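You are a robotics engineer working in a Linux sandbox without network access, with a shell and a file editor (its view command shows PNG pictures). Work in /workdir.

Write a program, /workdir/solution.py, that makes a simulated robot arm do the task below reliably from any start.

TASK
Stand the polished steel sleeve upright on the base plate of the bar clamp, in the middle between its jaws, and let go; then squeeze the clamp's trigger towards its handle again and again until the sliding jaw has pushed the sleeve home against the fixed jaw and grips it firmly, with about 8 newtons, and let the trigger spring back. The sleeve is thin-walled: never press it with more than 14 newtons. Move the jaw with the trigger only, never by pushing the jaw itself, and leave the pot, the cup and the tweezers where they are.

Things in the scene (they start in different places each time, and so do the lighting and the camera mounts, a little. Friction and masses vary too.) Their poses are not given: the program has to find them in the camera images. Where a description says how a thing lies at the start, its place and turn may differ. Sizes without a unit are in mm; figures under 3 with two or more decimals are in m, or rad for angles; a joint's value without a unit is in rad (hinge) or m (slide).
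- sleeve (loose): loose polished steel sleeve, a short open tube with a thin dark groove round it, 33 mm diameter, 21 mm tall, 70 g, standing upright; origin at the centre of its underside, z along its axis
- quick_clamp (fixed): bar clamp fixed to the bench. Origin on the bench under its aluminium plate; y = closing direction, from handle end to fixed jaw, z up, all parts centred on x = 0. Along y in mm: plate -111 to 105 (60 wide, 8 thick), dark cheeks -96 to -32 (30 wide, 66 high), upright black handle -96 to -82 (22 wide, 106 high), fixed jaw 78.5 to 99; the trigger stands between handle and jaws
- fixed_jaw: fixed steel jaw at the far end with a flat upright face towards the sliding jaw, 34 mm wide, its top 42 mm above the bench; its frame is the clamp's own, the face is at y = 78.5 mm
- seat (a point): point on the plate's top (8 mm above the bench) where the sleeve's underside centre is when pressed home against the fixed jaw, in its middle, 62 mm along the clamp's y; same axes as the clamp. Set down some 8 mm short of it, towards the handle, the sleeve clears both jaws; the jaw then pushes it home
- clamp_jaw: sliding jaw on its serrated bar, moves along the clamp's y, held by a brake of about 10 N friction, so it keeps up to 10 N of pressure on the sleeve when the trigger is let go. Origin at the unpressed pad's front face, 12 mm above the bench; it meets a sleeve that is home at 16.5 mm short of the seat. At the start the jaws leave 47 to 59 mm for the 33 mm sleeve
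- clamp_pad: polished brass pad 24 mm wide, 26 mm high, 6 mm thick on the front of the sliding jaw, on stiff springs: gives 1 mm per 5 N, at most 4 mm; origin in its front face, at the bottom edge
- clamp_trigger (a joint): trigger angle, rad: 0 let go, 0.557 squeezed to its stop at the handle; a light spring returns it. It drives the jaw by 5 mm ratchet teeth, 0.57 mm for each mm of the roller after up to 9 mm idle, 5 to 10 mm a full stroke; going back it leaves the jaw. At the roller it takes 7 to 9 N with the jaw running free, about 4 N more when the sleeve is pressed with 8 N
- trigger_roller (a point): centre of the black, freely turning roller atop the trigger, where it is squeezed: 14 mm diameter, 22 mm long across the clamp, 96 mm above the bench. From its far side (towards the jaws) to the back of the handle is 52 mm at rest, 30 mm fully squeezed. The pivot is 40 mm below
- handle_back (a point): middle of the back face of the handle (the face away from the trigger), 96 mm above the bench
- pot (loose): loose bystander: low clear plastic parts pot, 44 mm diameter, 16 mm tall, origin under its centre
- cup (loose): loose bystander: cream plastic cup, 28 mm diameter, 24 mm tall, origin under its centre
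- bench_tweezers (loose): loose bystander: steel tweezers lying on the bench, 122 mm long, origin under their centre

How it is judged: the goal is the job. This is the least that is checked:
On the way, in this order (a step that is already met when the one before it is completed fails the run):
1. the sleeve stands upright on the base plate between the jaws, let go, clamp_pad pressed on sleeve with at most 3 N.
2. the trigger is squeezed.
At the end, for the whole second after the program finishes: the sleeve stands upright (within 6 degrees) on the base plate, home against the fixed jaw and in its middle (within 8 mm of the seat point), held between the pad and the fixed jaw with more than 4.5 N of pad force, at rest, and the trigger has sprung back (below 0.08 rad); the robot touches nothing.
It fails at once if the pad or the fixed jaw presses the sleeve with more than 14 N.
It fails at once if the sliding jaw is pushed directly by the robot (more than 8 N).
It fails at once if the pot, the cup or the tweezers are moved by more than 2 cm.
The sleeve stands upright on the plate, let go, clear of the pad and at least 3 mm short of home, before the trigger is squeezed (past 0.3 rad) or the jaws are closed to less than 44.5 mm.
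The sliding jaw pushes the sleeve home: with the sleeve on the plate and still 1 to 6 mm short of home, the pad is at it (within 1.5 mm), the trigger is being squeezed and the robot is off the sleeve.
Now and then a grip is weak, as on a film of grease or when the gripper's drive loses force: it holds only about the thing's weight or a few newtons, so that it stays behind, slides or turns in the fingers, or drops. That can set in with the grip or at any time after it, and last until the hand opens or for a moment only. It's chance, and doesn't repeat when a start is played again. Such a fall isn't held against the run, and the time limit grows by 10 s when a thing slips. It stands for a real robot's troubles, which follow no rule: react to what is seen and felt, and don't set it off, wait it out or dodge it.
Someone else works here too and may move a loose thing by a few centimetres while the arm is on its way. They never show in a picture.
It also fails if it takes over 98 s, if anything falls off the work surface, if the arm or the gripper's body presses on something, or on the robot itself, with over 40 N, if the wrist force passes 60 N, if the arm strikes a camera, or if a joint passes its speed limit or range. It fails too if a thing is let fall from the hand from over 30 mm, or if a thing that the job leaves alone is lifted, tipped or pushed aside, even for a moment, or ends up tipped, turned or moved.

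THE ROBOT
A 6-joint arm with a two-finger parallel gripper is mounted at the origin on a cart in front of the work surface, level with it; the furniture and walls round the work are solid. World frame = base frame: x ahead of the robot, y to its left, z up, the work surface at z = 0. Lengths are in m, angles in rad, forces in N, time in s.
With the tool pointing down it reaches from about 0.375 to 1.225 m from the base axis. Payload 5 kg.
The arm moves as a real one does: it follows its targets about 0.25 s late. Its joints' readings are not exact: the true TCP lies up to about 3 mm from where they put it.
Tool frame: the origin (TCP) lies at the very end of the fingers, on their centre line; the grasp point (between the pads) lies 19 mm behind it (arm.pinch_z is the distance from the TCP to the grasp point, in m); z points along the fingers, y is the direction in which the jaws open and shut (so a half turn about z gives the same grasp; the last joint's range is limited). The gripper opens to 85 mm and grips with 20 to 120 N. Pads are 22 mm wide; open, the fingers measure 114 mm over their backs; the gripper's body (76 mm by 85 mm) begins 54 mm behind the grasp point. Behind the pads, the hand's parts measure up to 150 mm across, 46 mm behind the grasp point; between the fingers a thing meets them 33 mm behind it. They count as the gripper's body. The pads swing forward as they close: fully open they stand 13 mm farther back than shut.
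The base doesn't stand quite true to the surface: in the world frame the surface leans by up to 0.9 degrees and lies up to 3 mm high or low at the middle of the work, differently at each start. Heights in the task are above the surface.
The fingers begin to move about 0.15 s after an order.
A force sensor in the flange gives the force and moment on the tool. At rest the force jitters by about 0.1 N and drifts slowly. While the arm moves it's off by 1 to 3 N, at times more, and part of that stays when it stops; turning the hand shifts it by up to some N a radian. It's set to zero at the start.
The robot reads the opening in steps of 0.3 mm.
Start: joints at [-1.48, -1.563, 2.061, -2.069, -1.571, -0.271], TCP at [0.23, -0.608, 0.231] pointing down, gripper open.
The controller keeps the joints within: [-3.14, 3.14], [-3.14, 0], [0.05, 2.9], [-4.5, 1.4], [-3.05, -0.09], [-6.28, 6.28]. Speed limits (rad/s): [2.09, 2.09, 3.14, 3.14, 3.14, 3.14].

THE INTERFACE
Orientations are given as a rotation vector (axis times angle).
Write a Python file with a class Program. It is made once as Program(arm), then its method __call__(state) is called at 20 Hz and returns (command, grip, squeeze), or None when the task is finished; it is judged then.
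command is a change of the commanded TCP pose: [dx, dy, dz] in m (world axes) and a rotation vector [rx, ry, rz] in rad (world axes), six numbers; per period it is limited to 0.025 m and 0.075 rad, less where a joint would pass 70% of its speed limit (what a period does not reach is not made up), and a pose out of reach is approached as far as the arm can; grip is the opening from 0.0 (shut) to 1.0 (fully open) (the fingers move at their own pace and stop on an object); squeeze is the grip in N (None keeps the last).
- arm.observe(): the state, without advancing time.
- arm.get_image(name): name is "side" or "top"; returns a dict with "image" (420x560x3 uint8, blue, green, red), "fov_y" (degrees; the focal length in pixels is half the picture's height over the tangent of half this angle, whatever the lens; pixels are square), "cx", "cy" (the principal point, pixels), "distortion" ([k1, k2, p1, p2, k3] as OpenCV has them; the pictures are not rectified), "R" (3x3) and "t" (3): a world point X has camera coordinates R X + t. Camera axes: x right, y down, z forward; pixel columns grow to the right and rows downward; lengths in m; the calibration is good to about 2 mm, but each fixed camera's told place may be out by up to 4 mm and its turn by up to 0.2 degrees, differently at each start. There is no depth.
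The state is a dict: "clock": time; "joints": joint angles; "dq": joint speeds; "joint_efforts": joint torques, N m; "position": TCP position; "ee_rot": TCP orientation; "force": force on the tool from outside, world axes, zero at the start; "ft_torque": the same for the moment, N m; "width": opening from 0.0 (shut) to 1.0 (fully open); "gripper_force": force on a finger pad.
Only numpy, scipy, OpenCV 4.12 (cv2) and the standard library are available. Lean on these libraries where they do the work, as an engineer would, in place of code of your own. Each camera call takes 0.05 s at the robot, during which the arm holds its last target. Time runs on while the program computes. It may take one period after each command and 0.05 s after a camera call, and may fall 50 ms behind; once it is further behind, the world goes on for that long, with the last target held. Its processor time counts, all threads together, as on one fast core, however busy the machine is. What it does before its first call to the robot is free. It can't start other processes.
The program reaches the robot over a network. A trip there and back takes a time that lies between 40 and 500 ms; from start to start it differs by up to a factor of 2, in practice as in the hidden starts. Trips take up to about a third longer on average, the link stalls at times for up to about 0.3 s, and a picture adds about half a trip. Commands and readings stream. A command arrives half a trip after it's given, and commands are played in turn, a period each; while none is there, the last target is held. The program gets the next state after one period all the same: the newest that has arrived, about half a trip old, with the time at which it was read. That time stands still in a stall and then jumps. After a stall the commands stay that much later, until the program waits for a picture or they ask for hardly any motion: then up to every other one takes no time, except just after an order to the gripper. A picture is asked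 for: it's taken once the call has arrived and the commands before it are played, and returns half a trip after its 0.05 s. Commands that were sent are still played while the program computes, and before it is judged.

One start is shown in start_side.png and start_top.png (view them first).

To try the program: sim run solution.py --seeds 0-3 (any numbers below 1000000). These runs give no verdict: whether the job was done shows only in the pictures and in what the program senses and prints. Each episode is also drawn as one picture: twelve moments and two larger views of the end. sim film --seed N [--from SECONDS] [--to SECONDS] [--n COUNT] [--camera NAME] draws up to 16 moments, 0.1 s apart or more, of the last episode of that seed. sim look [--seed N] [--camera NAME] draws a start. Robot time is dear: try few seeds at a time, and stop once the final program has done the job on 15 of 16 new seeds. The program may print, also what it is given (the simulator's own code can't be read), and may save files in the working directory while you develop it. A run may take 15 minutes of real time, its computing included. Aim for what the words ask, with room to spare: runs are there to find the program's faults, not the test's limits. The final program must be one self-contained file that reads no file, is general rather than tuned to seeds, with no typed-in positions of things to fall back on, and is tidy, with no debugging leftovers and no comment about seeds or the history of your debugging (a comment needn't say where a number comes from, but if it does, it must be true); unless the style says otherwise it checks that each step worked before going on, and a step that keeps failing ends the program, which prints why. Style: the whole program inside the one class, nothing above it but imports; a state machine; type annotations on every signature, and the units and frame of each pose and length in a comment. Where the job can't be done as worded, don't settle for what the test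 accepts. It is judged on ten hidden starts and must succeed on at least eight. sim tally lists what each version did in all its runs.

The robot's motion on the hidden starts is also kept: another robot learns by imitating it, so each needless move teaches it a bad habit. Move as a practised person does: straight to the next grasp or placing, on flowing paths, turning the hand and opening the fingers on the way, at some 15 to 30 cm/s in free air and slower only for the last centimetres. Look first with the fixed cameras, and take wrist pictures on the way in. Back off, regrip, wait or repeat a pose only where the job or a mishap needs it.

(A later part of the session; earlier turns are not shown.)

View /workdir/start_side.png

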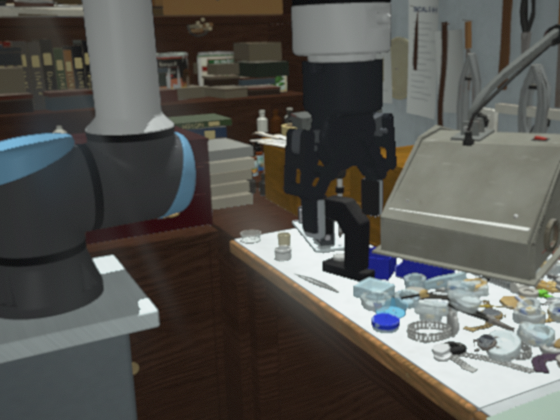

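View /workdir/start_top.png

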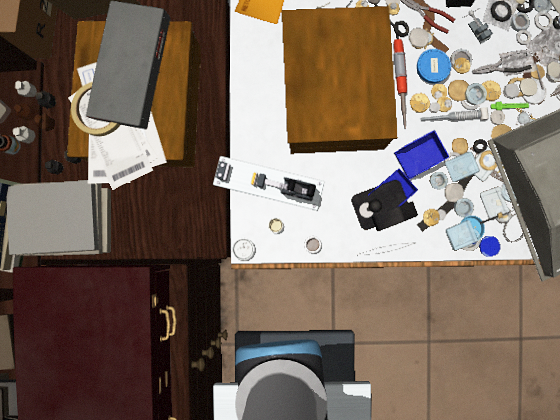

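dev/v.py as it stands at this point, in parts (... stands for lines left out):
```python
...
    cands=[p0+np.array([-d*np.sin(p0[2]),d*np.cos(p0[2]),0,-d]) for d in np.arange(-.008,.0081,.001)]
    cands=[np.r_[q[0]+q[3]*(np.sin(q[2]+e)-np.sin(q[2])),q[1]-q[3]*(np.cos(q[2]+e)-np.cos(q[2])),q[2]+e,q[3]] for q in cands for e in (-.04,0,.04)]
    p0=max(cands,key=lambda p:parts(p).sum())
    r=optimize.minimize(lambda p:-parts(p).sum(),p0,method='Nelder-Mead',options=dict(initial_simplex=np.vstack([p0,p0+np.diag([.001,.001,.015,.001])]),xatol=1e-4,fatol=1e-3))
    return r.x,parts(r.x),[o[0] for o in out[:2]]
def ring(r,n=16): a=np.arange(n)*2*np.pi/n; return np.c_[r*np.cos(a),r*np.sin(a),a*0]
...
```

```bash
cd /workdir; cat > solution.py <<'E'
"""Stand the sleeve between the jaws of the bar clamp and pump the trigger until it is held with 8 N."""
from collections import Counter
from typing import Any, Callable, Generator, Optional, Sequence

import cv2
import numpy as np
from scipy import ndimage, optimize
from scipy.spatial.transform import Rotation


class Program:
    """A state machine. Each state is a generator: it yields once a period and returns the next state.

    Lengths are in m, angles in rad, forces in N and times in s, unless a comment says otherwise.
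    Frames:
      world  the robot's base frame, in which the arm reports and is commanded;
      bench  the world frame as the top camera sees it: world + shift, a few mm, measured on the wrist cap;
      clamp  origin under the plate, y from the handle to the fixed jaw, z up.
    A pose is (x, y, z, yaw) of the TCP in the bench frame, with the hand pointing down; yaw is the
    direction in which the fingers close.
    """

    Steps = Generator[None, None, Any]

    PERIOD = 0.05
    TRIES = 4                   # mishaps of one kind after which the program gives up

    # Arm and hand (lengths in m)
    FULL_OPENING = 0.085
    LEAST_SQUEEZE = 20.0        # N; the sleeve is held more lightly than this, by the opening
    PAD_STIFFNESS = 15000.0     # N on a finger pad per m of opening, when closed on the sleeve
    INNER_RADIUS = 0.395        # from the base axis, just outside the inner limit of reach
    CAP_HEIGHT = 0.32           # the blue wrist cap, on the tool axis above the TCP
    CAP_RADIUS = 0.046
    CRUISE = 0.28               # m/s
    ACCELERATION = 0.8          # m/s^2
    TURN_LENGTH = 0.22          # m of path that one rad of turn counts for

    # Sleeve (m; heights above the bench)
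    SLEEVE_RADIUS = 0.0165
    SLEEVE_HEIGHT = 0.021
    BORE_RADIUS = 0.013
    GRASP_Z = 0.007             # TCP above the sleeve's underside
    GRASP_OPENING = 0.054
    TOUCH_OPENING = 0.0324      # the opening at which both pads meet the sleeve
    HOLD_FORCE = 10.0           # N on each finger pad

    # Clamp (m, clamp frame)
    PLATE_TOP = 0.008
    JAW_FACE_Y = 0.0785
    SEAT_Y = 0.062
    HANDLE_BACK_Y = -0.096
    OVER_CLAMP_Z = 0.12         # TCP height that clears the handle
    TRIGGER_Z = 0.080           # TCP height for squeezing

    # Trigger. "Span" is the distance in m from the handle's back to the finger on the roller.
    REST_SPAN = 0.052
    STROKE = 0.021              # m of span, just short of the stop
    HANDLE_GAP = 0.0025         # m kept behind the handle, so that the pads feel the roller alone
    RATCHET_RATIO = 0.57        # jaw travel per roller travel
    JAW_STIFFNESS = 5000.0      # N/m of the brass pad's springs
    FORCE_RATIO = 0.53          # extra N at the roller per N on the sleeve
    DRIVING_FORCE = 4.5         # N at the roller: above the return spring, below the running jaw
    CLAMP_FORCE = 8.0           # N wanted on the sleeve

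    def __init__(self, arm: Any) -> None:
        self.arm = arm
        self.states: dict[str, Callable[[], Program.Steps]] = {
            "survey": self._survey, "look": self._look, "grasp": self._grasp, "carry": self._carry,
            "set_down": self._set_down, "to_trigger": self._to_trigger, "squeeze": self._squeeze,
            "release": self._release, "withdraw": self._withdraw}
        self.machine = self._run()
        self.mishaps: Counter[str] = Counter()
        self.state: dict[str, Any] = {}
        self.camera: dict[str, Any] = {}
        self.bare_image = np.zeros(0)       # top picture without the arm in it
        self.shift = np.zeros(4)            # bench minus world, as a pose difference
        self.pose = np.zeros(4)             # commanded pose, bench frame
        self.sent = np.zeros(4)             # commanded pose as last sent, world frame
        self.home = np.zeros(4)             # pose at the start, bench frame
        self.opening = self.FULL_OPENING    # commanded opening, m
        self.clamp = np.zeros(3)            # (x, y, yaw) of the clamp frame in the bench frame
        self.pad_y = 0.0                    # front of the brass pad, m, clamp frame
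        self.sleeve = np.zeros(2)           # where the sleeve was last known, m, bench frame
        self.grasp_pose = np.zeros(4)       # bench frame
        self.in_hand = 0.0                  # the held sleeve's offset across the pads, m
        self.spans: list[float] = []        # spans last commanded, m
        self.running_forces: list[float] = []   # N at the roller with the jaw running free
        self.touch_span: Optional[float] = None  # span at which the finger meets the resting roller, m
        self.pressure = 0.0                 # N on the sleeve, as felt through the trigger

    def __call__(self, state: dict[str, Any]) -> Optional[tuple[np.ndarray, float, float]]:
        self.state = state
        try:
            next(self.machine)
        except StopIteration:
            return None
        target = self.pose - self.shift     # world frame
        step, self.sent = target - self.sent, target
        return np.r_[step[:3], 0.0, 0.0, step[3]], self.opening / self.FULL_OPENING, self.LEAST_SQUEEZE

    # ------------------------------------------------------------------ states

    def _run(self) -> Steps:
        name = "survey"
        while name != "end":
            name = yield from self.states[name]()

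    def _retry(self, mishap: str, then: str) -> str:
        """Count a mishap; the next state is `then`, or the end if it keeps happening."""
        self.mishaps[mishap] += 1
        if self.mishaps[mishap] >= self.TRIES:
            print(f"Giving up: {mishap} ({self.TRIES} times).")
            return "end"
        print(f"{self.state['clock']:.1f} s: {mishap}; trying again.")
        return then

    def _survey(self) -> Steps:
        """Find the clamp and the sleeve before the arm hides them."""
        closing = Rotation.from_rotvec(self.state["ee_rot"]).as_matrix()[:, 1]
        self.home = np.r_[self.state["position"], np.arctan2(closing[1], closing[0])]
        self.pose, self.sent = self.home.copy(), self.home.copy()
        self._take_picture()
        self.bare_image = self.camera["image"]
        sleeve = self._find_sleeve(self.clamp[:2], 0.3) if self._find_clamp() else None
        if sleeve is None:
            yield
            return self._retry("the clamp or the sleeve is not in the picture", "survey")
        self.sleeve = sleeve
        self.pose[3] = self.sent[3] = self.home[3]
        self.grasp_pose = self._plan_grasp(self.bare_image)
        return "look"

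    def _look(self) -> Steps:
        """Go as near as the camera's view allows, and see where the sleeve is now."""
        unseen = "the sleeve is not seen standing"
        gate = self._gate()
        view = self._viewpoint(0.05 + 0.04 * self.mishaps[unseen])
        if self.pose[2] < self.OVER_CLAMP_Z:
            via = [np.r_[self.pose[:2], view[2], self.pose[3]]]
        elif self.pose[1] < gate[1] < view[1]:
            via = [np.r_[gate, view[3]]]
        else:
            via = []
        if self._force_on_pads() == 0.0:
            self.opening = self.GRASP_OPENING
        yield from self._follow(self._timed(self._rounded([self.pose, *via, view], 0.04)))
        self._take_picture()
        self._calibrate()
        sleeve = self._find_sleeve(self.sleeve, 0.08)
        if sleeve is None:
            sleeve = self._find_sleeve(self.clamp[:2], 0.3)
        if sleeve is None:
            return self._retry(unseen, "look")
        self.sleeve = sleeve
        if self._stands_ready():
            return "to_trigger"
        self.grasp_pose = self._plan_grasp(self.camera["image"])
        return "grasp"

    def _grasp(self) -> Steps:
        """Come down round the sleeve and close on it gently."""
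        goal = self.grasp_pose
        self.opening = self.GRASP_OPENING
        heights = (min(0.065, max(self.pose[2], 0.04)), 0.095, self.OVER_CLAMP_Z)
        path = self._first_clear([self._rounded([self.pose, np.r_[goal[:2], z, goal[3]], goal], 0.03)
                                  for z in heights], holding=False)
        if not (yield from self._descend(self._timed(path, slow_for=0.02, slow=0.07))):
            return self._retry("the fingers met something on the way down", "look")
        self.opening = self.TOUCH_OPENING
        yield from self._wait(self._fingers_arrived, 1.5)
        self._take_picture()
        self._calibrate()
        while self._force_on_pads() < 0.75 * self.HOLD_FORCE and self.opening > self.TOUCH_OPENING - 0.0015:
            before = self._force_on_pads()
            self.opening -= (self.HOLD_FORCE - before) / self.PAD_STIFFNESS
            yield from self._wait(self._force_on_pads, 0.7, above=before + 1.0)
            yield
        if self._force_on_pads() < 0.3 * self.HOLD_FORCE or self._width() > self.TOUCH_OPENING + 0.002:
            yield from self._let_go(self.GRASP_OPENING)
            return self._retry("the fingers did not close on the sleeve", "look")
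        self.in_hand = float((self.sleeve - self.pose[:2]) @ self._across(self.pose[3]))
        return "carry"

    def _carry(self) -> Steps:
        """Carry the sleeve, as low as is clear, to just above the middle of the gap between the jaws."""
        start = self.pose.copy()
        yaw = self._nearest_yaw(self.clamp[2], start[3])
        middle = (self.pad_y + self.JAW_FACE_Y) / 2
        over = self._from_clamp(0.0, middle) - self.in_hand * self._across(yaw)     # bench frame
        rise = 0.0 if self._on_plate(self.sleeve) else self.PLATE_TOP
        goal = np.r_[over, start[2] + rise + 0.005, yaw]
        x, y = self._to_clamp(start[:2])
        beside_gap = self._from_clamp(np.copysign(0.045, x), middle)
        beside_handle = self._from_clamp(np.copysign(0.08, x), max(y, self.HANDLE_BACK_Y))
        paths = []
        for z in (0.044, 0.062, self.OVER_CLAMP_Z + 0.005):
            for via in ([], [beside_gap], [beside_handle, beside_gap]):
                track = np.array([start[:2], *via, over])
                run = np.r_[0.0, np.cumsum(np.linalg.norm(np.diff(track, axis=0), axis=1))]
                turn = np.interp(run, [0.0, run[-2 if via else -1] + 1e-9], [start[3], yaw])
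                paths.append(self._rounded([start, *np.c_[track, np.full(len(run), z), turn], goal], 0.02))
        for self.pose in self._timed(self._first_clear(paths, holding=True), slow_for=0.015, slow=0.05):
            yield
            if self._force_on_pads() < 0.1:
                return (yield from self._lost(start))
        return "set_down"

    def _lost(self, start: np.ndarray) -> Steps:
        """The sleeve has left the fingers since the grasp at pose `start`: stop and choose how to get it back."""
        where = self._tcp()
        self.sleeve = where[:2] + self.in_hand * self._across(self.pose[3])
        self.opening = self.GRASP_OPENING
        stayed_behind = where[2] - start[2] < 0.02 and np.linalg.norm(where[:2] - start[:2]) < 0.004
        if stayed_behind:
            self.grasp_pose = start
            yield from self._wait(self._fingers_arrived, 1.5)
        return self._retry("the sleeve slipped from the fingers", "grasp" if stayed_behind else "look")

    def _set_down(self) -> Steps:
        """Lower until the plate takes the sleeve, and open."""
        lowest = self.PLATE_TOP + self.GRASP_Z - 0.004      # TCP height, bench frame
        recent = [self.state["force"][2]]
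        deadline = self.state["clock"] + 4.0
        while self._tcp()[2] > lowest + 0.0004 and self.state["clock"] < deadline:
            self.pose[2] = max(self.pose[2] - 0.012 * self.PERIOD, min(self.pose[2], self._tcp()[2] - 0.004), lowest)
            yield
            if self._force_on_pads() < 0.1:
                break
            near = self._tcp()[2] < self.pose[2] + 0.005
            if near and self.state["force"][2] > np.median(recent[-8:]) + 1.8:
                self.pose[2] = max(self.pose[2], self._tcp()[2] - 0.0005)
                break
            recent.append(self.state["force"][2])
        self.sleeve = self.pose[:2] + self.in_hand * self._across(self.pose[3])
        if not (yield from self._let_go(0.048)):
            print("Giving up: the fingers do not open.")
            return "end"
        return "to_trigger"

    def _to_trigger(self) -> Steps:
        """Straddle the trigger and the handle, then check that the sleeve stands ready."""
        yaw = self._nearest_yaw(self.clamp[2] + np.pi / 2, self.pose[3] + 0.1)
        middle = self._from_clamp(0.0, self.HANDLE_BACK_Y + self.REST_SPAN / 2)     # bench frame
        via = []
        if self.pose[2] < 0.05:
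            via = [np.r_[self.pose[:2], 0.065, self.pose[3]],
                   np.r_[self._from_clamp(0.0, 0.015), self.OVER_CLAMP_Z, yaw - 0.6]]
        points = [self.pose, *via, np.r_[middle, self.OVER_CLAMP_Z + 0.002, yaw], np.r_[middle, self.TRIGGER_Z, yaw]]
        poses = self._timed(self._rounded(points, [0.025] * len(via) + [0.014]), slow_for=0.025, slow=0.08)
        top = int(np.argmax(poses[:, 2] > 0.07))
        yield from self._follow(poses[:top])
        self.opening = self.REST_SPAN + 0.012
        if not (yield from self._descend(poses[top:])):
            return self._retry("the fingers met the clamp on the way down", "look")
        yield from self._wait(self._arm_arrived, 1.5)
        self._take_picture()
        self._calibrate()
        sleeve = self._find_sleeve(self.sleeve, 0.04)
        if sleeve is not None:
            self.sleeve = sleeve
        if sleeve is None or not self._stands_ready():
            return self._retry("the sleeve does not stand ready between the jaws", "look")
        self.spans = [self.REST_SPAN + 0.006]
        return "squeeze"

    def _squeeze(self) -> Steps:
        """One stroke of the trigger, cut short when the sleeve is pressed hard enough.

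        Readings come late, so the command never leads the last reading by more than the travel that
        would bring the sleeve to just over the wanted force.
        """
        pressing_y = self.SEAT_Y - self.SLEEVE_RADIUS       # pad_y at which the pressing starts
        span, pad_before, last_progress = self._span(), self.pad_y, self.state["clock"]
        while self.pressure < self.CLAMP_FORCE - 0.6:
            previous, span = span, min(span, self._span())
            force = 2.0 * self._force_on_pads()             # the reading is the mean of both pads
            if self.touch_span is None and force > 0.8:
                self.touch_span = (previous + span) / 2
            if force > self.DRIVING_FORCE:
                self.pad_y += self.RATCHET_RATIO * (previous - span)
                if self.pad_y < pressing_y - 0.003:
                    self.running_forces.append(force)
                elif self.running_forces:
                    extra = force - float(np.median(self.running_forces))
                    self.pressure = max(self.pressure, extra / self.FORCE_RATIO)
            end = (self.touch_span or self.REST_SPAN) - self.STROKE
            if span < end + 0.0004:
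                break
            if span < previous:
                last_progress = self.state["clock"]
            elif self.state["clock"] > last_progress + 2.0:
                break
            lead = max(0.0, pressing_y - 0.0025 - self.pad_y)                       # m of jaw travel
            lead += (self.CLAMP_FORCE + 1.0 - self.pressure) / self.JAW_STIFFNESS
            slack = 0.001 if force < self.DRIVING_FORCE else 0.0
            limit = max(end, span - lead / self.RATCHET_RATIO - slack)
            self._command_span(self.spans[-1] - np.clip(0.5 * (self.spans[-1] - limit), 0.0, 0.022 * self.PERIOD))
            yield
        if self.pad_y < pad_before + 0.001 and self.pressure < self.CLAMP_FORCE - 1.0:
            return self._retry("the trigger does not move the jaw", "release")
        if self.pad_y > pressing_y + 0.012:
            print("Giving up: the jaw has passed the seat without pressing the sleeve.")
            return "withdraw"
        return "release"

    def _release(self) -> Steps:
        """Let the trigger spring back; squeeze again unless the sleeve is pressed."""
        clear = (self.touch_span or self.REST_SPAN) + 0.003     # span, m
        deadline = self.state["clock"] + 3.0
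        while self._span() < clear - 0.002:
            if self.state["clock"] > deadline:
                return self._retry("the finger does not leave the trigger", "release")
            self._command_span(min(clear, self.spans[-1] + 0.06 * self.PERIOD))
            yield
        return "withdraw" if self.pressure >= self.CLAMP_FORCE - 1.0 else "squeeze"

    def _withdraw(self) -> Steps:
        """Check the result in the picture and lift the hand off the clamp."""
        self.opening = self.REST_SPAN + 0.012
        self.pose[:2] = self._from_clamp(0.0, self.HANDLE_BACK_Y + self.REST_SPAN / 2)
        yield
        self._take_picture()
        sleeve = self._find_sleeve(self._from_clamp(0.0, self.SEAT_Y), 0.03)
        short = np.inf if sleeve is None else self.SEAT_Y - self._to_clamp(sleeve)[1]
        if 0.002 < short < 0.02:
            self.pad_y = min(self.pad_y, self.SEAT_Y - self.SLEEVE_RADIUS - short)
            self.pressure = 0.0
            self.spans = [self.REST_SPAN + 0.006]
            yield from self._wait(self._arm_arrived, 1.5)
            return self._retry("the sleeve is not home yet", "squeeze")
        yield from self._follow(self._timed(np.linspace(self.pose, self.pose + [0, 0, 0.045, 0], 90)))
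        yield from self._wait(self._arm_arrived, 1.5)
        if sleeve is None:
            print("Stopped: the sleeve is not seen at its seat.")
        else:
            print(f"The sleeve is at its seat, pressed with about {self.pressure:.1f} N.")
        return "end"

    # ------------------------------------------------------------------ readings and frames

    def _tcp(self) -> np.ndarray:
        """Measured TCP position, m, bench frame."""
        return self.state["position"] + self.shift[:3]

    def _width(self) -> float:
        """Measured opening, m."""
        return self.state["width"] * self.FULL_OPENING

    def _force_on_pads(self) -> float:
        return self.state["gripper_force"]

    def _span(self) -> float:
        """Measured span, m."""
        return self._to_clamp(self._tcp()[:2])[1] - self.HANDLE_BACK_Y + self._width() / 2

    def _arm_arrived(self) -> bool:
        return bool(np.linalg.norm(self._tcp() - self.pose[:3]) < 0.001)

    def _fingers_arrived(self) -> bool:
        return abs(self._width() - self.opening) < 0.0005

    def _from_clamp(self, x: float, y: float) -> np.ndarray:
        """A point of the clamp frame in the bench frame, m."""
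        return self._placed(self.clamp, np.array([[x, y, 0.0]]))[0, :2]

    def _to_clamp(self, points: np.ndarray) -> np.ndarray:
        """Points (..., 2) of the bench frame in the clamp frame, m."""
        cos, sin = np.cos(self.clamp[2]), np.sin(self.clamp[2])
        return (points - self.clamp[:2]) @ np.array([[cos, -sin], [sin, cos]])

    @staticmethod
    def _placed(frames: np.ndarray, points: np.ndarray) -> np.ndarray:
        """Points (n, 3), m, of each frame (..., [x, y, yaw]) in the bench frame: (..., n, 3)."""
        x, y, yaw = (frames[..., i, None] for i in range(3))
        px, py, pz = points.T
        return np.stack(np.broadcast_arrays(x + px * np.cos(yaw) - py * np.sin(yaw),
                                            y + px * np.sin(yaw) + py * np.cos(yaw), pz), axis=-1)

    @staticmethod
    def _across(yaw: float) -> np.ndarray:
        """Unit vector across the finger pads, bench frame."""
        return np.array([-np.sin(yaw), np.cos(yaw)])

    @staticmethod
    def _nearest_yaw(yaw: float, near: float) -> float:
        """The yaw, give or take half turns, that lies nearest to `near`."""
        return near + (yaw - near + np.pi / 2) % np.pi - np.pi / 2

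    def _on_plate(self, point: np.ndarray) -> bool:
        """Whether a point (m, bench frame) is over the clamp's plate."""
        x, y = self._to_clamp(point)
        return abs(x) < 0.03 and -0.111 < y < 0.105

    def _stands_ready(self) -> bool:
        """Whether the sleeve stands in line with the jaws, clear of the pad and short of home."""
        x, y = self._to_clamp(self.sleeve)
        return abs(x) < 0.005 and self.pad_y + self.SLEEVE_RADIUS + 0.002 < y < self.SEAT_Y - 0.004

    # ------------------------------------------------------------------ motion

    def _wait(self, reading: Callable[[], float], timeout: float, above: float = 0.0) -> Steps:
        """Hold the pose until the reading is true (or above a level); returns whether it came to that."""
        deadline = self.state["clock"] + timeout
        yield
        while not reading() > above and self.state["clock"] < deadline:
            yield
        return reading() > above

    def _let_go(self, opening: float) -> Steps:
        """Open to `opening` (m); returns whether the fingers have left the sleeve."""
        self.opening = opening
        return (yield from self._wait(self._width, 2.0, above=self.TOUCH_OPENING + 0.003))

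    def _follow(self, poses: np.ndarray) -> Steps:
        for self.pose in poses:
            yield

    def _descend(self, poses: np.ndarray) -> Steps:
        """Follow poses, but back up and return False if something pushes the hand up."""
        recent = [self.state["force"][2]]
        for self.pose in poses:
            yield
            if self.state["force"][2] > np.median(recent[-10:]) + 8.0:
                self.pose[2] = min(self._tcp()[2] + 0.003, self.pose[2] + 0.02)
                yield
                return False
            recent.append(self.state["force"][2])
        return True

    def _command_span(self, span: float) -> None:
        """Set the roller's finger to `span` (m) and move the hand so that the other stays behind the handle."""
        self.spans = [*self.spans[-2:], span]
        self.opening = max(self.spans) + self.HANDLE_GAP    # closing waits for the slower arm
        self.pose[:2] = self._from_clamp(0.0, self.HANDLE_BACK_Y + (span - self.HANDLE_GAP) / 2)

    def _rounded(self, corners: Sequence[np.ndarray], reach: float | Sequence[float]) -> np.ndarray:
        """Dense poses along straight legs, each inner corner rounded off from `reach` (m) before it."""
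        corners = np.array(corners)
        u = np.linspace(0.0, 1.0, 40, endpoint=False)[:, None]
        pieces, start = [], corners[0]
        for i, radius in enumerate(np.broadcast_to(reach, len(corners) - 2), start=1):
            corner = corners[i]
            enter, leave = (corner + leg * min(0.5, radius / (np.linalg.norm(leg[:3]) + 1e-9))
                            for leg in (corners[i - 1] - corner, corners[i + 1] - corner))
            pieces += [start + u * (enter - start), (1 - u) ** 2 * enter + 2 * u * (1 - u) * corner + u ** 2 * leave]
            start = leave
        return np.vstack([*pieces, start + u * (corners[-1] - start), corners[-1]])

    def _timed(self, path: np.ndarray, slow_for: float = 0.0, slow: float = 0.0) -> np.ndarray:
        """One pose a period along a path, from rest to rest, at `slow` m/s for the last `slow_for` m."""
        scale = np.array([1.0, 1.0, 1.0, self.TURN_LENGTH])
        run = np.r_[0.0, np.cumsum(np.linalg.norm(np.diff(path, axis=0) * scale, axis=1))]
        if run[-1] < 0.002:
            return path[-1:].copy()
        s, ds = np.linspace(0.0, run[-1], int(run[-1] / 0.001) + 3, retstep=True)
        points = np.stack([np.interp(s, run, column) for column in path.T], axis=1)
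        bend = np.linalg.norm(ndimage.gaussian_filter1d(np.gradient(points[:, :3], ds, axis=0), 3.0, axis=0,
                                                        order=1, mode="nearest"), axis=1) / ds
        square = np.minimum(self.CRUISE ** 2, self.ACCELERATION / (bend + 1e-9))    # speed limit squared
        square[s > s[-1] - slow_for] = slow ** 2
        square[[0, -1]] = 0.0
        ramp = 2.0 * self.ACCELERATION * s
        square = np.minimum(np.minimum.accumulate(square - ramp) + ramp,
                            np.minimum.accumulate((square + ramp)[::-1])[::-1] - ramp)
        speed = np.sqrt(np.maximum(square, 0.0))
        times = np.r_[0.0, np.cumsum(2.0 * ds / (speed[1:] + speed[:-1]))]
        ticks = np.linspace(0.0, times[-1], int(np.ceil(times[-1] / self.PERIOD)) + 1)[1:]
        return np.stack([np.interp(ticks, times, column) for column in points.T], axis=1)

    # ------------------------------------------------------------------ planning

    def _gate(self) -> np.ndarray:
        """Where the way in from the start passes the base most closely, off the crowded bench (m, bench frame)."""
        angle = np.arctan2(self.home[1], self.home[0]) + np.arccos(self.INNER_RADIUS / np.hypot(*self.home[:2]))
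        return np.array([self.INNER_RADIUS * np.cos(angle), self.INNER_RADIUS * np.sin(angle), 0.14])

    def _viewpoint(self, margin: float) -> np.ndarray:
        """The last pose on the way in from which the camera sees `margin` (m) all round the sleeve's centre."""
        gate = self._gate()
        way = np.vstack([np.linspace(np.r_[self.sleeve, self.OVER_CLAMP_Z], gate, 40),
                         np.linspace(gate, self.home[:3], 80)])
        for point in way:
            pose = np.r_[point, self._nearest_yaw(self.grasp_pose[3], self.pose[3])]
            if self._view_margin(self.sleeve, pose) > margin:
                break
        return pose

    def _view_margin(self, points: np.ndarray, pose: np.ndarray) -> np.ndarray:
        """How far (m) points (..., 2) on the bench lie outside what the arm at `pose` hides from the camera."""
        base = np.arctan2(pose[1], pose[0]) - np.arcsin(0.174 / np.hypot(*pose[:2]))    # first joint's angle
        ahead, left = np.array([np.cos(base), np.sin(base), 0.0]), np.r_[self._across(base), 0.0]
        cap = pose[:3] + [0.0, 0.0, self.CAP_HEIGHT - 0.02]
        wrist = cap - 0.12 * ahead
        hand, knuckle = pose[:3] + [0.0, 0.0, 0.06], 0.055 * np.array([np.cos(pose[3]), np.sin(pose[3]), 0.0])
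        eye = self._eye()
        margin = np.inf
        for a, b, radius in ((cap, wrist, 0.048), (wrist + 0.02 * left, wrist - 0.15 * left, 0.055),
                             (cap, hand, 0.046), (hand - knuckle, hand + knuckle, 0.022)):
            for centre in np.linspace(a, b, 6):
                zoom = eye[2] / (eye[2] - centre[2])
                outline = eye[:2] + zoom * (centre - eye)[:2]
                margin = np.minimum(margin, np.linalg.norm(points - outline, axis=-1) - zoom * radius)
        return margin

    def _clearance(self, poses: np.ndarray, holding: bool) -> np.ndarray:
        """Sideways distance (m) from the hand at each pose (n, 4) to the parts of the clamp at its height."""
        finger = (self.TOUCH_OPENING if holding else self.GRASP_OPENING) / 2 + 0.015
        # Hand: (lowest height above the TCP, half length along the closing direction, half thickness)
        layers = [(0.005, finger, 0.011), (0.038, finger + 0.016, 0.019), (0.055, 0.075, 0.019), (0.073, 0.043, 0.038)]
        if holding:
            layers.append((-self.GRASP_Z, self.SLEEVE_RADIUS, self.SLEEVE_RADIUS))
        # Clamp: (half width, from y, to y, top), clamp frame
        parts = [(0.015, -0.096, -0.032, 0.066), (0.012, -0.096, -0.044, 0.106),
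                 (0.013, -0.032, self.pad_y, 0.044), (0.017, self.JAW_FACE_Y, 0.099, 0.042)]
        clearance = np.full(len(poses), 1.0)
        for bottom, length, thickness in layers:
            outline = self._grid(np.linspace(-length, length, 11), [-thickness, 0.0, thickness], 0.0)
            x, y = np.moveaxis(self._to_clamp(self._placed(poses[:, [0, 1, 3]], outline)[..., :2]), -1, 0)
            for half, y0, y1, top in parts:
                dx, dy = abs(x) - half, np.maximum(y0 - y, y - y1)
                gap = np.hypot(np.maximum(dx, 0.0), np.maximum(dy, 0.0)) + np.minimum(np.maximum(dx, dy), 0.0)
                level = poses[:, 2] + bottom < top + 0.008
                clearance[level] = np.minimum(clearance, gap.min(axis=1))[level]
        return clearance

    def _first_clear(self, paths: list[np.ndarray], holding: bool) -> np.ndarray:
        """The first path that keeps clear of the clamp, or as clear as its ends allow; failing that the last."""
        for path in paths:
            clearance = self._clearance(np.vstack([path[::3], path[-1]]), holding)
            if clearance.min() >= min(0.008, clearance[0] - 0.001, clearance[-1] - 0.001):
                break
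        return path

    def _plan_grasp(self, image: np.ndarray) -> np.ndarray:
        """The grasp pose that keeps clear of everything in a top picture and needs the least turning."""
        step, reach = 0.002, 0.11
        axis = np.arange(-reach, reach, step)
        ground = self._grid(self.sleeve[0] + axis, self.sleeve[1] + axis, 0.015).reshape(len(axis), -1, 3)
        hidden = self._view_margin(ground[..., :2], np.r_[self._tcp(), self.pose[3]]) < 0.008
        view = np.where(hidden[..., None], self._rectify(self.bare_image, ground), self._rectify(image, ground))
        blue, green, red = cv2.split(view)
        grey = view.mean(axis=2)
        others = np.linalg.norm(ground[..., :2] - self.sleeve, axis=-1) > 0.024
        lines = others & (cv2.morphologyEx(np.log(grey + 10.0), cv2.MORPH_BLACKHAT, np.ones((4, 4))) > 0.06)
        cream = others & (green - blue > 0.1 * red) & (red - green < 0.12 * red)
        low = 0.3 * cv2.dilate(lines.astype(np.float32), np.ones((3, 3)))
        for marks, radius, fill, share in ((cream, 0.014, True, 0.5), (lines, 0.022, False, 0.3)):    # cup, pot
            shape = np.zeros((27, 27), np.float32)
            cv2.circle(shape, (13, 13), round(radius / step) - fill, 1.0, -1 if fill else 2)
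            match = cv2.filter2D((marks & (grey > 70)).astype(np.float32), -1, shape / shape.sum())
            _, best, _, centre = cv2.minMaxLoc(match)
            if best > share:
                cv2.circle(low, centre, round((radius + 0.005) / step), 20.0, -1)
        tall = ((grey < 70) | (red > 2.5 * blue + 20)).astype(np.float32)      # dark or wooden furniture

        turns = np.radians(np.arange(-90, 90, 5))
        near_plate = np.all(abs(self._to_clamp(self.sleeve) - [0.0, -0.003]) < [0.044, 0.122])
        z = self.GRASP_Z + (self.PLATE_TOP if self._on_plate(self.sleeve) else 0.005 * near_plate)
        poses = np.array([[*self.sleeve, z, self.clamp[2] + turn] for turn in turns])
        cost = 0.1 * turns ** 2 + 1000.0 * np.maximum(0.0, 0.010 - self._clearance(poses, holding=False))
        for hazard, length, thickness in ((low, self.GRASP_OPENING / 2 + 0.016, 0.012), (3.0 * tall, 0.08, 0.022)):
            footprint = self._grid(np.linspace(-length, length, 31), np.linspace(-thickness, thickness, 9), 0.0)
            cells = (self._placed(poses[:, [0, 1, 3]], footprint)[..., :2] - self.sleeve + reach) / step
            cost += ndimage.map_coordinates(hazard, np.moveaxis(cells, -1, 0), order=1).mean(axis=1)
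        if z == self.GRASP_Z:
            tips = self._placed(poses[:, [0, 1, 3]], self._grid([-0.044, 0.044], [-0.013, 0.013], 0.0))
            cost += [any(self._on_plate(tip[:2]) for tip in corners) for corners in tips]
        pose = poses[np.argmin(cost)]
        pose[3] = self._nearest_yaw(pose[3], self.pose[3])
        return pose

    # ------------------------------------------------------------------ vision (top camera)

    def _take_picture(self) -> None:
        self.camera = self.arm.get_image("top")
        self.state = self.arm.observe()
        focal = self.camera["image"].shape[0] / 2 / np.tan(np.radians(self.camera["fov_y"]) / 2)   # pixels
        self.camera["K"] = np.array([[focal, 0.0, self.camera["cx"]], [0.0, focal, self.camera["cy"]], [0.0, 0.0, 1.0]])

    def _eye(self) -> np.ndarray:
        """The camera's position, m, bench frame."""
        return -self.camera["R"].T @ self.camera["t"]

    def _pixels(self, points: np.ndarray) -> np.ndarray:
        """(column, row) of points (..., 3), m, bench frame. Written out, as cv2.projectPoints is slow on grids."""
        local = points @ self.camera["R"].T + self.camera["t"]
        x, y = local[..., 0] / local[..., 2], local[..., 1] / local[..., 2]
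        k1, k2, p1, p2, k3 = self.camera["distortion"]
        r2 = x * x + y * y
        radial = 1.0 + r2 * (k1 + r2 * (k2 + r2 * k3))
        bent = np.stack([x * radial + 2 * p1 * x * y + p2 * (r2 + 2 * x * x),
                         y * radial + 2 * p2 * x * y + p1 * (r2 + 2 * y * y)], axis=-1)
        return bent * self.camera["K"][0, 0] + self.camera["K"][:2, 2]

    def _point(self, pixel: np.ndarray, z: float) -> np.ndarray:
        """(x, y), m, bench frame, of what a pixel shows at height z."""
        ray = cv2.undistortPoints(pixel.reshape(1, 1, 2), self.camera["K"], self.camera["distortion"])[0, 0]
        direction, eye = self.camera["R"].T @ np.r_[ray, 1.0], self._eye()
        return (eye + direction * (z - eye[2]) / direction[2])[:2]

    def _rectify(self, image: np.ndarray, points: np.ndarray) -> np.ndarray:
        """The image's values at points (rows, columns, 3), m, bench frame."""
        return cv2.remap(image.astype(np.float32, copy=False), self._pixels(points).astype(np.float32), None,
                         cv2.INTER_LINEAR, borderMode=cv2.BORDER_REPLICATE)

    @staticmethod
    def _grid(xs: Sequence[float], ys: Sequence[float], z: float) -> np.ndarray:
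        """All points (n, 3) with these x and y at height z."""
        return np.stack(np.meshgrid(xs, ys, [z], indexing="ij"), axis=-1).reshape(-1, 3)

    def _fit_circle(self, image: np.ndarray, centre: np.ndarray, z: float, radius: float,
                    search: float) -> tuple[np.ndarray, float]:
        """Centre (m, bench frame) of the circle at height z across which the image rises outwards, looked
        for within `search` (m) of a guess, and the share of its outline that fits."""
        angles = np.linspace(0.0, 2 * np.pi, 48, endpoint=False)
        spokes = np.c_[np.cos(angles), np.sin(angles)]
        design = np.c_[spokes, np.ones(len(angles))]
        for window in (search, 0.003):
            radii = radius + np.arange(-window, window, 0.0002)
            points = np.dstack([centre + spokes[:, None] * radii[:, None], np.full((len(angles), len(radii)), z)])
            slope = ndimage.gaussian_filter1d(self._rectify(image, points), 4.0, axis=1, order=1, mode="nearest")
            edge = radii[np.argmax(slope, axis=1)]
            fit = optimize.least_squares(self._misfit, [0.0, 0.0, radius], loss="soft_l1", f_scale=0.0004,
                                         x_scale=0.001, args=(design, edge))
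            centre, radius = centre + fit.x[:2], fit.x[2]
        return centre, float(np.mean(abs(fit.fun) < 0.0012))

    @staticmethod
    def _misfit(values: np.ndarray, design: np.ndarray, measured: np.ndarray) -> np.ndarray:
        return design @ values - measured

    def _calibrate(self) -> None:
        """Measure the shift between the camera's and the arm's idea of the world on the blue wrist cap."""
        _, green, red = cv2.split(self.camera["image"].astype(np.float32))
        tcp = self._tcp()
        centre, share = self._fit_circle(red - green, tcp[:2], tcp[2] + self.CAP_HEIGHT, self.CAP_RADIUS, 0.014)
        if share > 0.6:
            change = np.r_[centre - tcp[:2], 0.0, 0.0]
            self.shift = self.shift + change
            self.pose = self.pose + change

    def _find_sleeve(self, around: np.ndarray, reach: float) -> Optional[np.ndarray]:
        """Centre (m, bench frame) of the bright rim round a darker, brownish bore, within `reach` (m) of a point."""
        step = 0.0015
        axis = np.arange(-reach - 0.015, reach + 0.015, step)
        ground = self._grid(around[0] + axis, around[1] + axis, self.SLEEVE_HEIGHT).reshape(len(axis), -1, 3)
        view = self._rectify(self.camera["image"], ground)
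        blue, _, red = cv2.split(view)
        angles = np.linspace(0.0, 2 * np.pi, 16, endpoint=False)
        spokes = np.c_[np.cos(angles), np.sin(angles)] / step
        rim, bore = (np.rint(-spokes * (self.BORE_RADIUS + offset)).astype(int) for offset in (0.0018, -0.003))
        score = np.zeros_like(red)
        for channel, full in ((np.log(view.mean(axis=2) + 10.0), 0.1), ((blue - red) / (blue + red + 20.0), 0.035)):
            rise = np.clip([(np.roll(channel, a, (0, 1)) - np.roll(channel, b, (0, 1))) / full
                            for a, b in zip(rim, bore)], -1.0, 1.0)
            score += (rise.mean(axis=0) - rise.std(axis=0)) / 2
        blue, green, red = cv2.split(cv2.blur(view, (9, 9)))
        score[(red - green < 0.02 * red) | (red - green > 0.18 * red) | (green - blue > 0.14 * red)] = 0.0
        best = np.unravel_index(np.argmax(score), score.shape)
        if score[best] < 0.45:
            return None
        height = self.SLEEVE_HEIGHT + self.PLATE_TOP * self._on_plate(ground[best][:2])
        blue = self.camera["image"][..., 0]
        centre, share = self._fit_circle(blue, ground[best][:2], height, self.BORE_RADIUS, 0.004)
        return centre if share > 0.6 else None

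    def _find_clamp(self) -> bool:
        """Set `clamp` and `pad_y`: try the clamp's dark parts against each brass-coloured bar, then refine."""
        image = self.camera["image"].astype(np.float32)
        blue, green, red = cv2.split(image)
        grey = image.mean(axis=2)
        brass = (np.minimum(red, 1.3 * green) - blue) / (red + 40.0)
        bars = cv2.morphologyEx(cv2.GaussianBlur(brass, (0, 0), 0.8), cv2.MORPH_TOPHAT, np.ones((7, 7))) > 0.2
        count, labels, stats, centres = cv2.connectedComponentsWithStats(bars.astype(np.uint8))

        # The whole clamp from above, clamp frame: each point lies at the height of the part it belongs to.
        whole = self._grid(np.arange(-0.026, 0.027, 0.004), np.arange(-0.104, 0.101, 0.004), self.PLATE_TOP)
        whole[:, 2] += 0.06 * self._box(whole, 0.019, -0.1, -0.028) + 0.034 * self._box(whole, 0.021, 0.075, 0.103)
        tone = -self._box(whole, 0.015, -0.096, -0.032) - 0.6 * (self._box(whole, 0.017, 0.079, 0.099)
                                                                 + self._box(whole, 0.013, 0.002, 0.014))
        log_grey = np.log(grey + 20.0)
        best, guess = 0.0, np.zeros(4)
        for label in range(1, count):
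            if not 10 <= stats[label, cv2.CC_STAT_AREA] <= 90:
                continue
            spread, axes = np.linalg.eigh(np.cov(np.nonzero(labels == label)[::-1]))
            if not (5.0 < spread[1] < 25.0 and spread[0] < 0.3 * spread[1]):
                continue
            pad = self._point(centres[label], 0.038)
            along = self._point(centres[label] + axes[:, 1], 0.038) - pad
            yaws = np.arctan2(along[1], along[0]) + np.radians(np.r_[-15:16:3, 165:196:3])
            trials = self._about_pad(pad, yaws, np.arange(0.017, 0.035, 0.003))
            scores = self._correlation(log_grey, self._placed(trials[:, :3], whole), tone)
            if scores.max() > best:
                best, guess = scores.max(), trials[np.argmax(scores)]

        # Details that shadows leave alone: the fixed jaw's bright face and screws, the cheeks, the pad.
        jaw = self._grid(np.arange(-0.015, 0.0151, 0.001), np.arange(0.08, 0.0971, 0.001), 0.042)
        screws = self._inside(0.0033 - np.hypot(abs(jaw[:, 0]) - 0.01, jaw[:, 1] - 0.0915))
        cheeks = self._grid(np.arange(-0.021, 0.0211, 0.0015), np.arange(-0.092, -0.036, 0.004), 0.04)
        bar = self._grid(np.arange(-0.017, 0.0171, 0.001), np.arange(-0.01, 0.0041, 0.001), 0.038)
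        details = [(grey, jaw, screws + self._box(jaw, 0.03, 0.07, 0.0835), 0.0),
                   (np.minimum(grey, 130.0), cheeks, -self._box(cheeks, 0.0155, -0.2, 0.0), 0.0),
                   (brass, bar, self._box(bar, 0.012, -0.006, 0.0), 1.0)]

        def mismatch(fits: np.ndarray) -> np.ndarray:
            """Minus the details' mean correlation for fits (..., [x, y, yaw, pad_y])."""
            fits = np.atleast_2d(fits)
            slide = fits[:, 3:] * np.c_[-np.sin(fits[:, 2]), np.cos(fits[:, 2]), np.zeros(len(fits))]
            return -np.mean([self._correlation(channel, self._placed(fits[:, :3] + slides * slide, points), tones)
                             for channel, points, tones, slides in details], axis=0).squeeze()

        pad = guess[:2] + (guess[3] - 0.003) * self._across(guess[2])
        trials = self._about_pad(pad, guess[2] + np.array([-0.04, 0.0, 0.04]), np.arange(0.016, 0.036, 0.001))
        guess = trials[np.argmin(mismatch(trials))]
        simplex = np.vstack([guess, guess + np.diag([0.001, 0.001, 0.015, 0.001])])
        fit = optimize.minimize(mismatch, guess, method="Nelder-Mead",
                                options={"initial_simplex": simplex, "xatol": 1e-4, "fatol": 3e-4})
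        self.clamp, self.pad_y = fit.x[:3], float(fit.x[3])
        return fit.fun < -0.7

    @staticmethod
    def _about_pad(pad: np.ndarray, yaws: np.ndarray, pad_ys: np.ndarray) -> np.ndarray:
        """Clamp fits (n, [x, y, yaw, pad_y]) that put the middle of the brass pad at `pad` (m, bench frame)."""
        yaw, pad_y = (values.ravel() for values in np.meshgrid(yaws, pad_ys))
        return np.c_[pad[0] + (pad_y - 0.003) * np.sin(yaw), pad[1] - (pad_y - 0.003) * np.cos(yaw), yaw, pad_y]

    def _correlation(self, image: np.ndarray, points: np.ndarray, tones: np.ndarray) -> np.ndarray:
        """Normalised correlation of the image at each row of points (rows, n, 3) with the expected tones."""
        seen = self._rectify(image, points)
        seen, tones = seen - seen.mean(axis=1, keepdims=True), tones - tones.mean()
        return seen @ tones / (np.linalg.norm(seen, axis=1) * np.linalg.norm(tones) + 1e-9)

    @staticmethod
    def _inside(depth: np.ndarray) -> np.ndarray:
        """1 at a depth (m) inside an outline and 0 outside, blurred as the camera blurs it."""
        return 0.5 + 0.5 * np.tanh(depth / 0.0016)

    def _box(self, points: np.ndarray, half_width: float, y0: float, y1: float) -> np.ndarray:
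        """How far points (n, 3) lie in a rectangle on the clamp's centre line, 0 to 1 (m, clamp frame)."""
        x, y = points[:, 0], points[:, 1]
        return self._inside(half_width - abs(x)) * self._inside(y - y0) * self._inside(y1 - y)
E
cat > dev/off.py <<'E'
import sys; sys.path.insert(0,'/workdir')
from v import *
import time, solution
np.set_printoptions(suppress=True,linewidth=200,precision=4)
class Arm:
    def __init__(s,c): s.c=c; s.st=dict(clock=0,position=np.array([.23,-.608,.231]),ee_rot=np.array([2.58485716,-1.78544595,0]),force=np.zeros(3),width=1.,gripper_force=0.)
    def get_image(s,n): return dict(s.c)
    def observe(s): return s.st
ims=[]
seeds=[int(a) for a in sys.argv[1:]] or range(24)
for s in seeds:
    c=load(s)['top']; a=Arm(c); P=solution.Program(a); t=time.time(); P(a.st); t=time.time()-t
    v=P._viewpoint(.05); g=P.grasp_pose.copy()
    P.pose=g.copy(); P.state=dict(a.st,gripper_force=9.); path=np.array([P.pose.copy() for _ in P._carry()])
    print(s,P.clamp,'%.4f'%P.pad_y,P.sleeve,'turn %.0f'%np.degrees(P._nearest_yaw(g[3]-P.clamp[2],0)),'view',v[:3],'d %.3f'%np.linalg.norm(v[:3]-g[:3]),'carry z %.3f t %.1f clr %.3f'%(path[:,2].max(),len(path)*.05,P._clearance(path,True).min()),'%.2f'%t)
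    im=ortho(c,(0,0),0,.02,(.35,.65),(-.2,.25),.001); px=lambda p: np.int32(np.c_[p[:,1]+.2,p[:,0]-.35]*1000)
    for L,T in((.075,.019),(.042,.011)): cv2.polylines(im,[px(toW(g[[0,1,3]],np.array([[-L,-T,0],[L,-T,0],[L,T,0],[-L,T,0]])))],True,(0,0,255))
    cv2.polylines(im,[px(path)],False,(0,180,0)); cv2.circle(im,tuple(px(v[None])[0]),4,(255,0,255),-1); cv2.putText(im,str(s),(5,20),0,.7,(0,0,255),2); ims.append(im)
while len(ims)%4: ims.append(ims[0]*0)
cv2.imwrite('../z.png',np.vstack([np.hstack(ims[i:i+4]) for i in range(0,len(ims),4)]))
E
cd dev; python3 off.py
```

View /workdir/z.png

```text
0 [0.5626 0.0548 6.1907] 0.0260 [0.4845 0.0229] turn 50 view [ 0.4056 -0.0785  0.1349] d 0.181 carry z 0.062 t 2.1 clr 0.010 0.94
1 [0.5266 0.0531 6.0891] 0.0267 [0.4185 0.1082] turn 0 view [ 0.3979 -0.0055  0.1303] d 0.169 carry z 0.044 t 1.4 clr 0.009 0.58
2 [0.5565 0.0443 5.9807] 0.0228 [0.4517 0.0033] turn -45 view [ 0.399  -0.0805  0.1344] d 0.161 carry z 0.125 t 2.4 clr 0.011 0.59
3 [0.5666 0.0476 6.0149] 0.0285 [0.4739 0.0162] turn 50 view [ 0.4004 -0.0836  0.1354] d 0.178 carry z 0.062 t 2.1 clr 0.009 0.63
4 [0.5491 0.0232 6.014 ] 0.0302 [0.4714 0.0224] turn 55 view [ 0.4022 -0.0786  0.1349] d 0.177 carry z 0.044 t 2.0 clr 0.007 0.61
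5 [0.5486 0.0576 5.9745] 0.0206 [ 0.4127 -0.0911] turn 5 view [ 0.3652 -0.1573  0.1481] d 0.163 carry z 0.125 t 2.6 clr 0.012 0.61
6 [0.5603 0.0437 6.0682] 0.0275 [0.4546 0.0679] turn 0 view [ 0.4096 -0.0391  0.1318] d 0.170 carry z 0.044 t 1.4 clr 0.009 0.45
7 [0.4713 0.1518 6.2279] 0.0290 [0.5306 0.0073] turn 0 view [ 0.4447 -0.0608  0.1313] d 0.166 carry z 0.125 t 2.5 clr 0.008 0.54
8 [0.5673 0.0495 6.0769] 0.0209 [ 0.4685 -0.0111] turn -40 view [ 0.4061 -0.082   0.1338] d 0.158 carry z 0.062 t 2.1 clr 0.009 0.62
9 [0.5619 0.0559 6.251 ] 0.0203 [0.4816 0.082 ] turn -5 view [ 0.426  -0.0233  0.1308] d 0.172 carry z 0.044 t 1.2 clr 0.012 0.58
10 [0.5515 0.0091 6.235 ] 0.0256 [0.4263 0.0221] turn 5 view [ 0.3943 -0.0683  0.1333] d 0.159 carry z 0.044 t 1.4 clr 0.010 0.67
11 [0.5298 0.0606 6.0025] 0.0316 [0.4293 0.0339] turn 40 view [ 0.3966 -0.0606  0.1328] d 0.161 carry z 0.062 t 2.0 clr 0.007 0.51
12 [0.5451 0.0164 5.995 ] 0.0306 [0.4371 0.015 ] turn -5 view [ 0.3964 -0.074   0.1338] d 0.160 carry z 0.062 t 1.8 clr 0.007 0.50
13 [0.5396 0.0566 5.9615] 0.0306 [0.4373 0.092 ] turn 10 view [ 0.404  -0.0239  0.1313] d 0.173 carry z 0.044 t 1.4 clr 0.007 0.44
14 [0.4364 0.1198 6.201 ] 0.0255 [ 0.4698 -0.0571] turn 0 view [ 0.3877 -0.1077  0.1379] d 0.163 carry z 0.125 t 2.6 clr 0.010 0.50
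15 [0.5505 0.0105 6.0709] 0.0254 [0.4344 0.1063] turn 45 view [ 0.4014 -0.0233  0.1318] d 0.183 carry z 0.044 t 1.7 clr 0.010 0.51
16 [ 0.5519 -0.0019  6.2319] 0.0202 [0.4344 0.0235] turn -5 view [ 0.3985 -0.0643  0.1328] d 0.158 carry z 0.044 t 1.4 clr 0.013 0.55
17 [0.5378 0.024  6.1552] 0.0283 [ 0.4328 -0.0129] turn -30 view [ 0.3895 -0.0929  0.1359] d 0.158 carry z 0.062 t 1.9 clr 0.009 0.50
18 [0.5647 0.0376 6.1501] 0.0255 [0.4883 0.0481] turn 50 view [ 0.4122 -0.0638  0.1338] d 0.185 carry z 0.044 t 1.8 clr 0.010 0.49
19 [0.5189 0.0653 6.1374] 0.0235 [0.4253 0.0358] turn -50 view [ 0.3928 -0.0676  0.1338] d 0.167 carry z 0.062 t 2.1 clr 0.009 0.53
20 [0.546  0.0002 0.0025] 0.0277 [0.4329 0.0894] turn 20 view [ 0.4049 -0.0147  0.1303] d 0.164 carry z 0.044 t 1.4 clr 0.008 0.46
21 [0.4694 0.1119 5.9916] 0.0314 [ 0.4801 -0.0498] turn 0 view [ 0.4044 -0.0972  0.1349] d 0.156 carry z 0.125 t 2.5 clr 0.007 0.47
22 [ 0.5483  0.0576 -0.0546] 0.0204 [0.4529 0.0814] turn 0 view [ 0.4127 -0.0235  0.1308] d 0.167 carry z 0.044 t 1.3 clr 0.012 0.58
23 [0.5586 0.0502 6.0309] 0.0286 [ 0.4153 -0.0722] turn -5 view [ 0.3708 -0.1385  0.1446] d 0.159 carry z 0.062 t 2.2 clr 0.008 0.60
```

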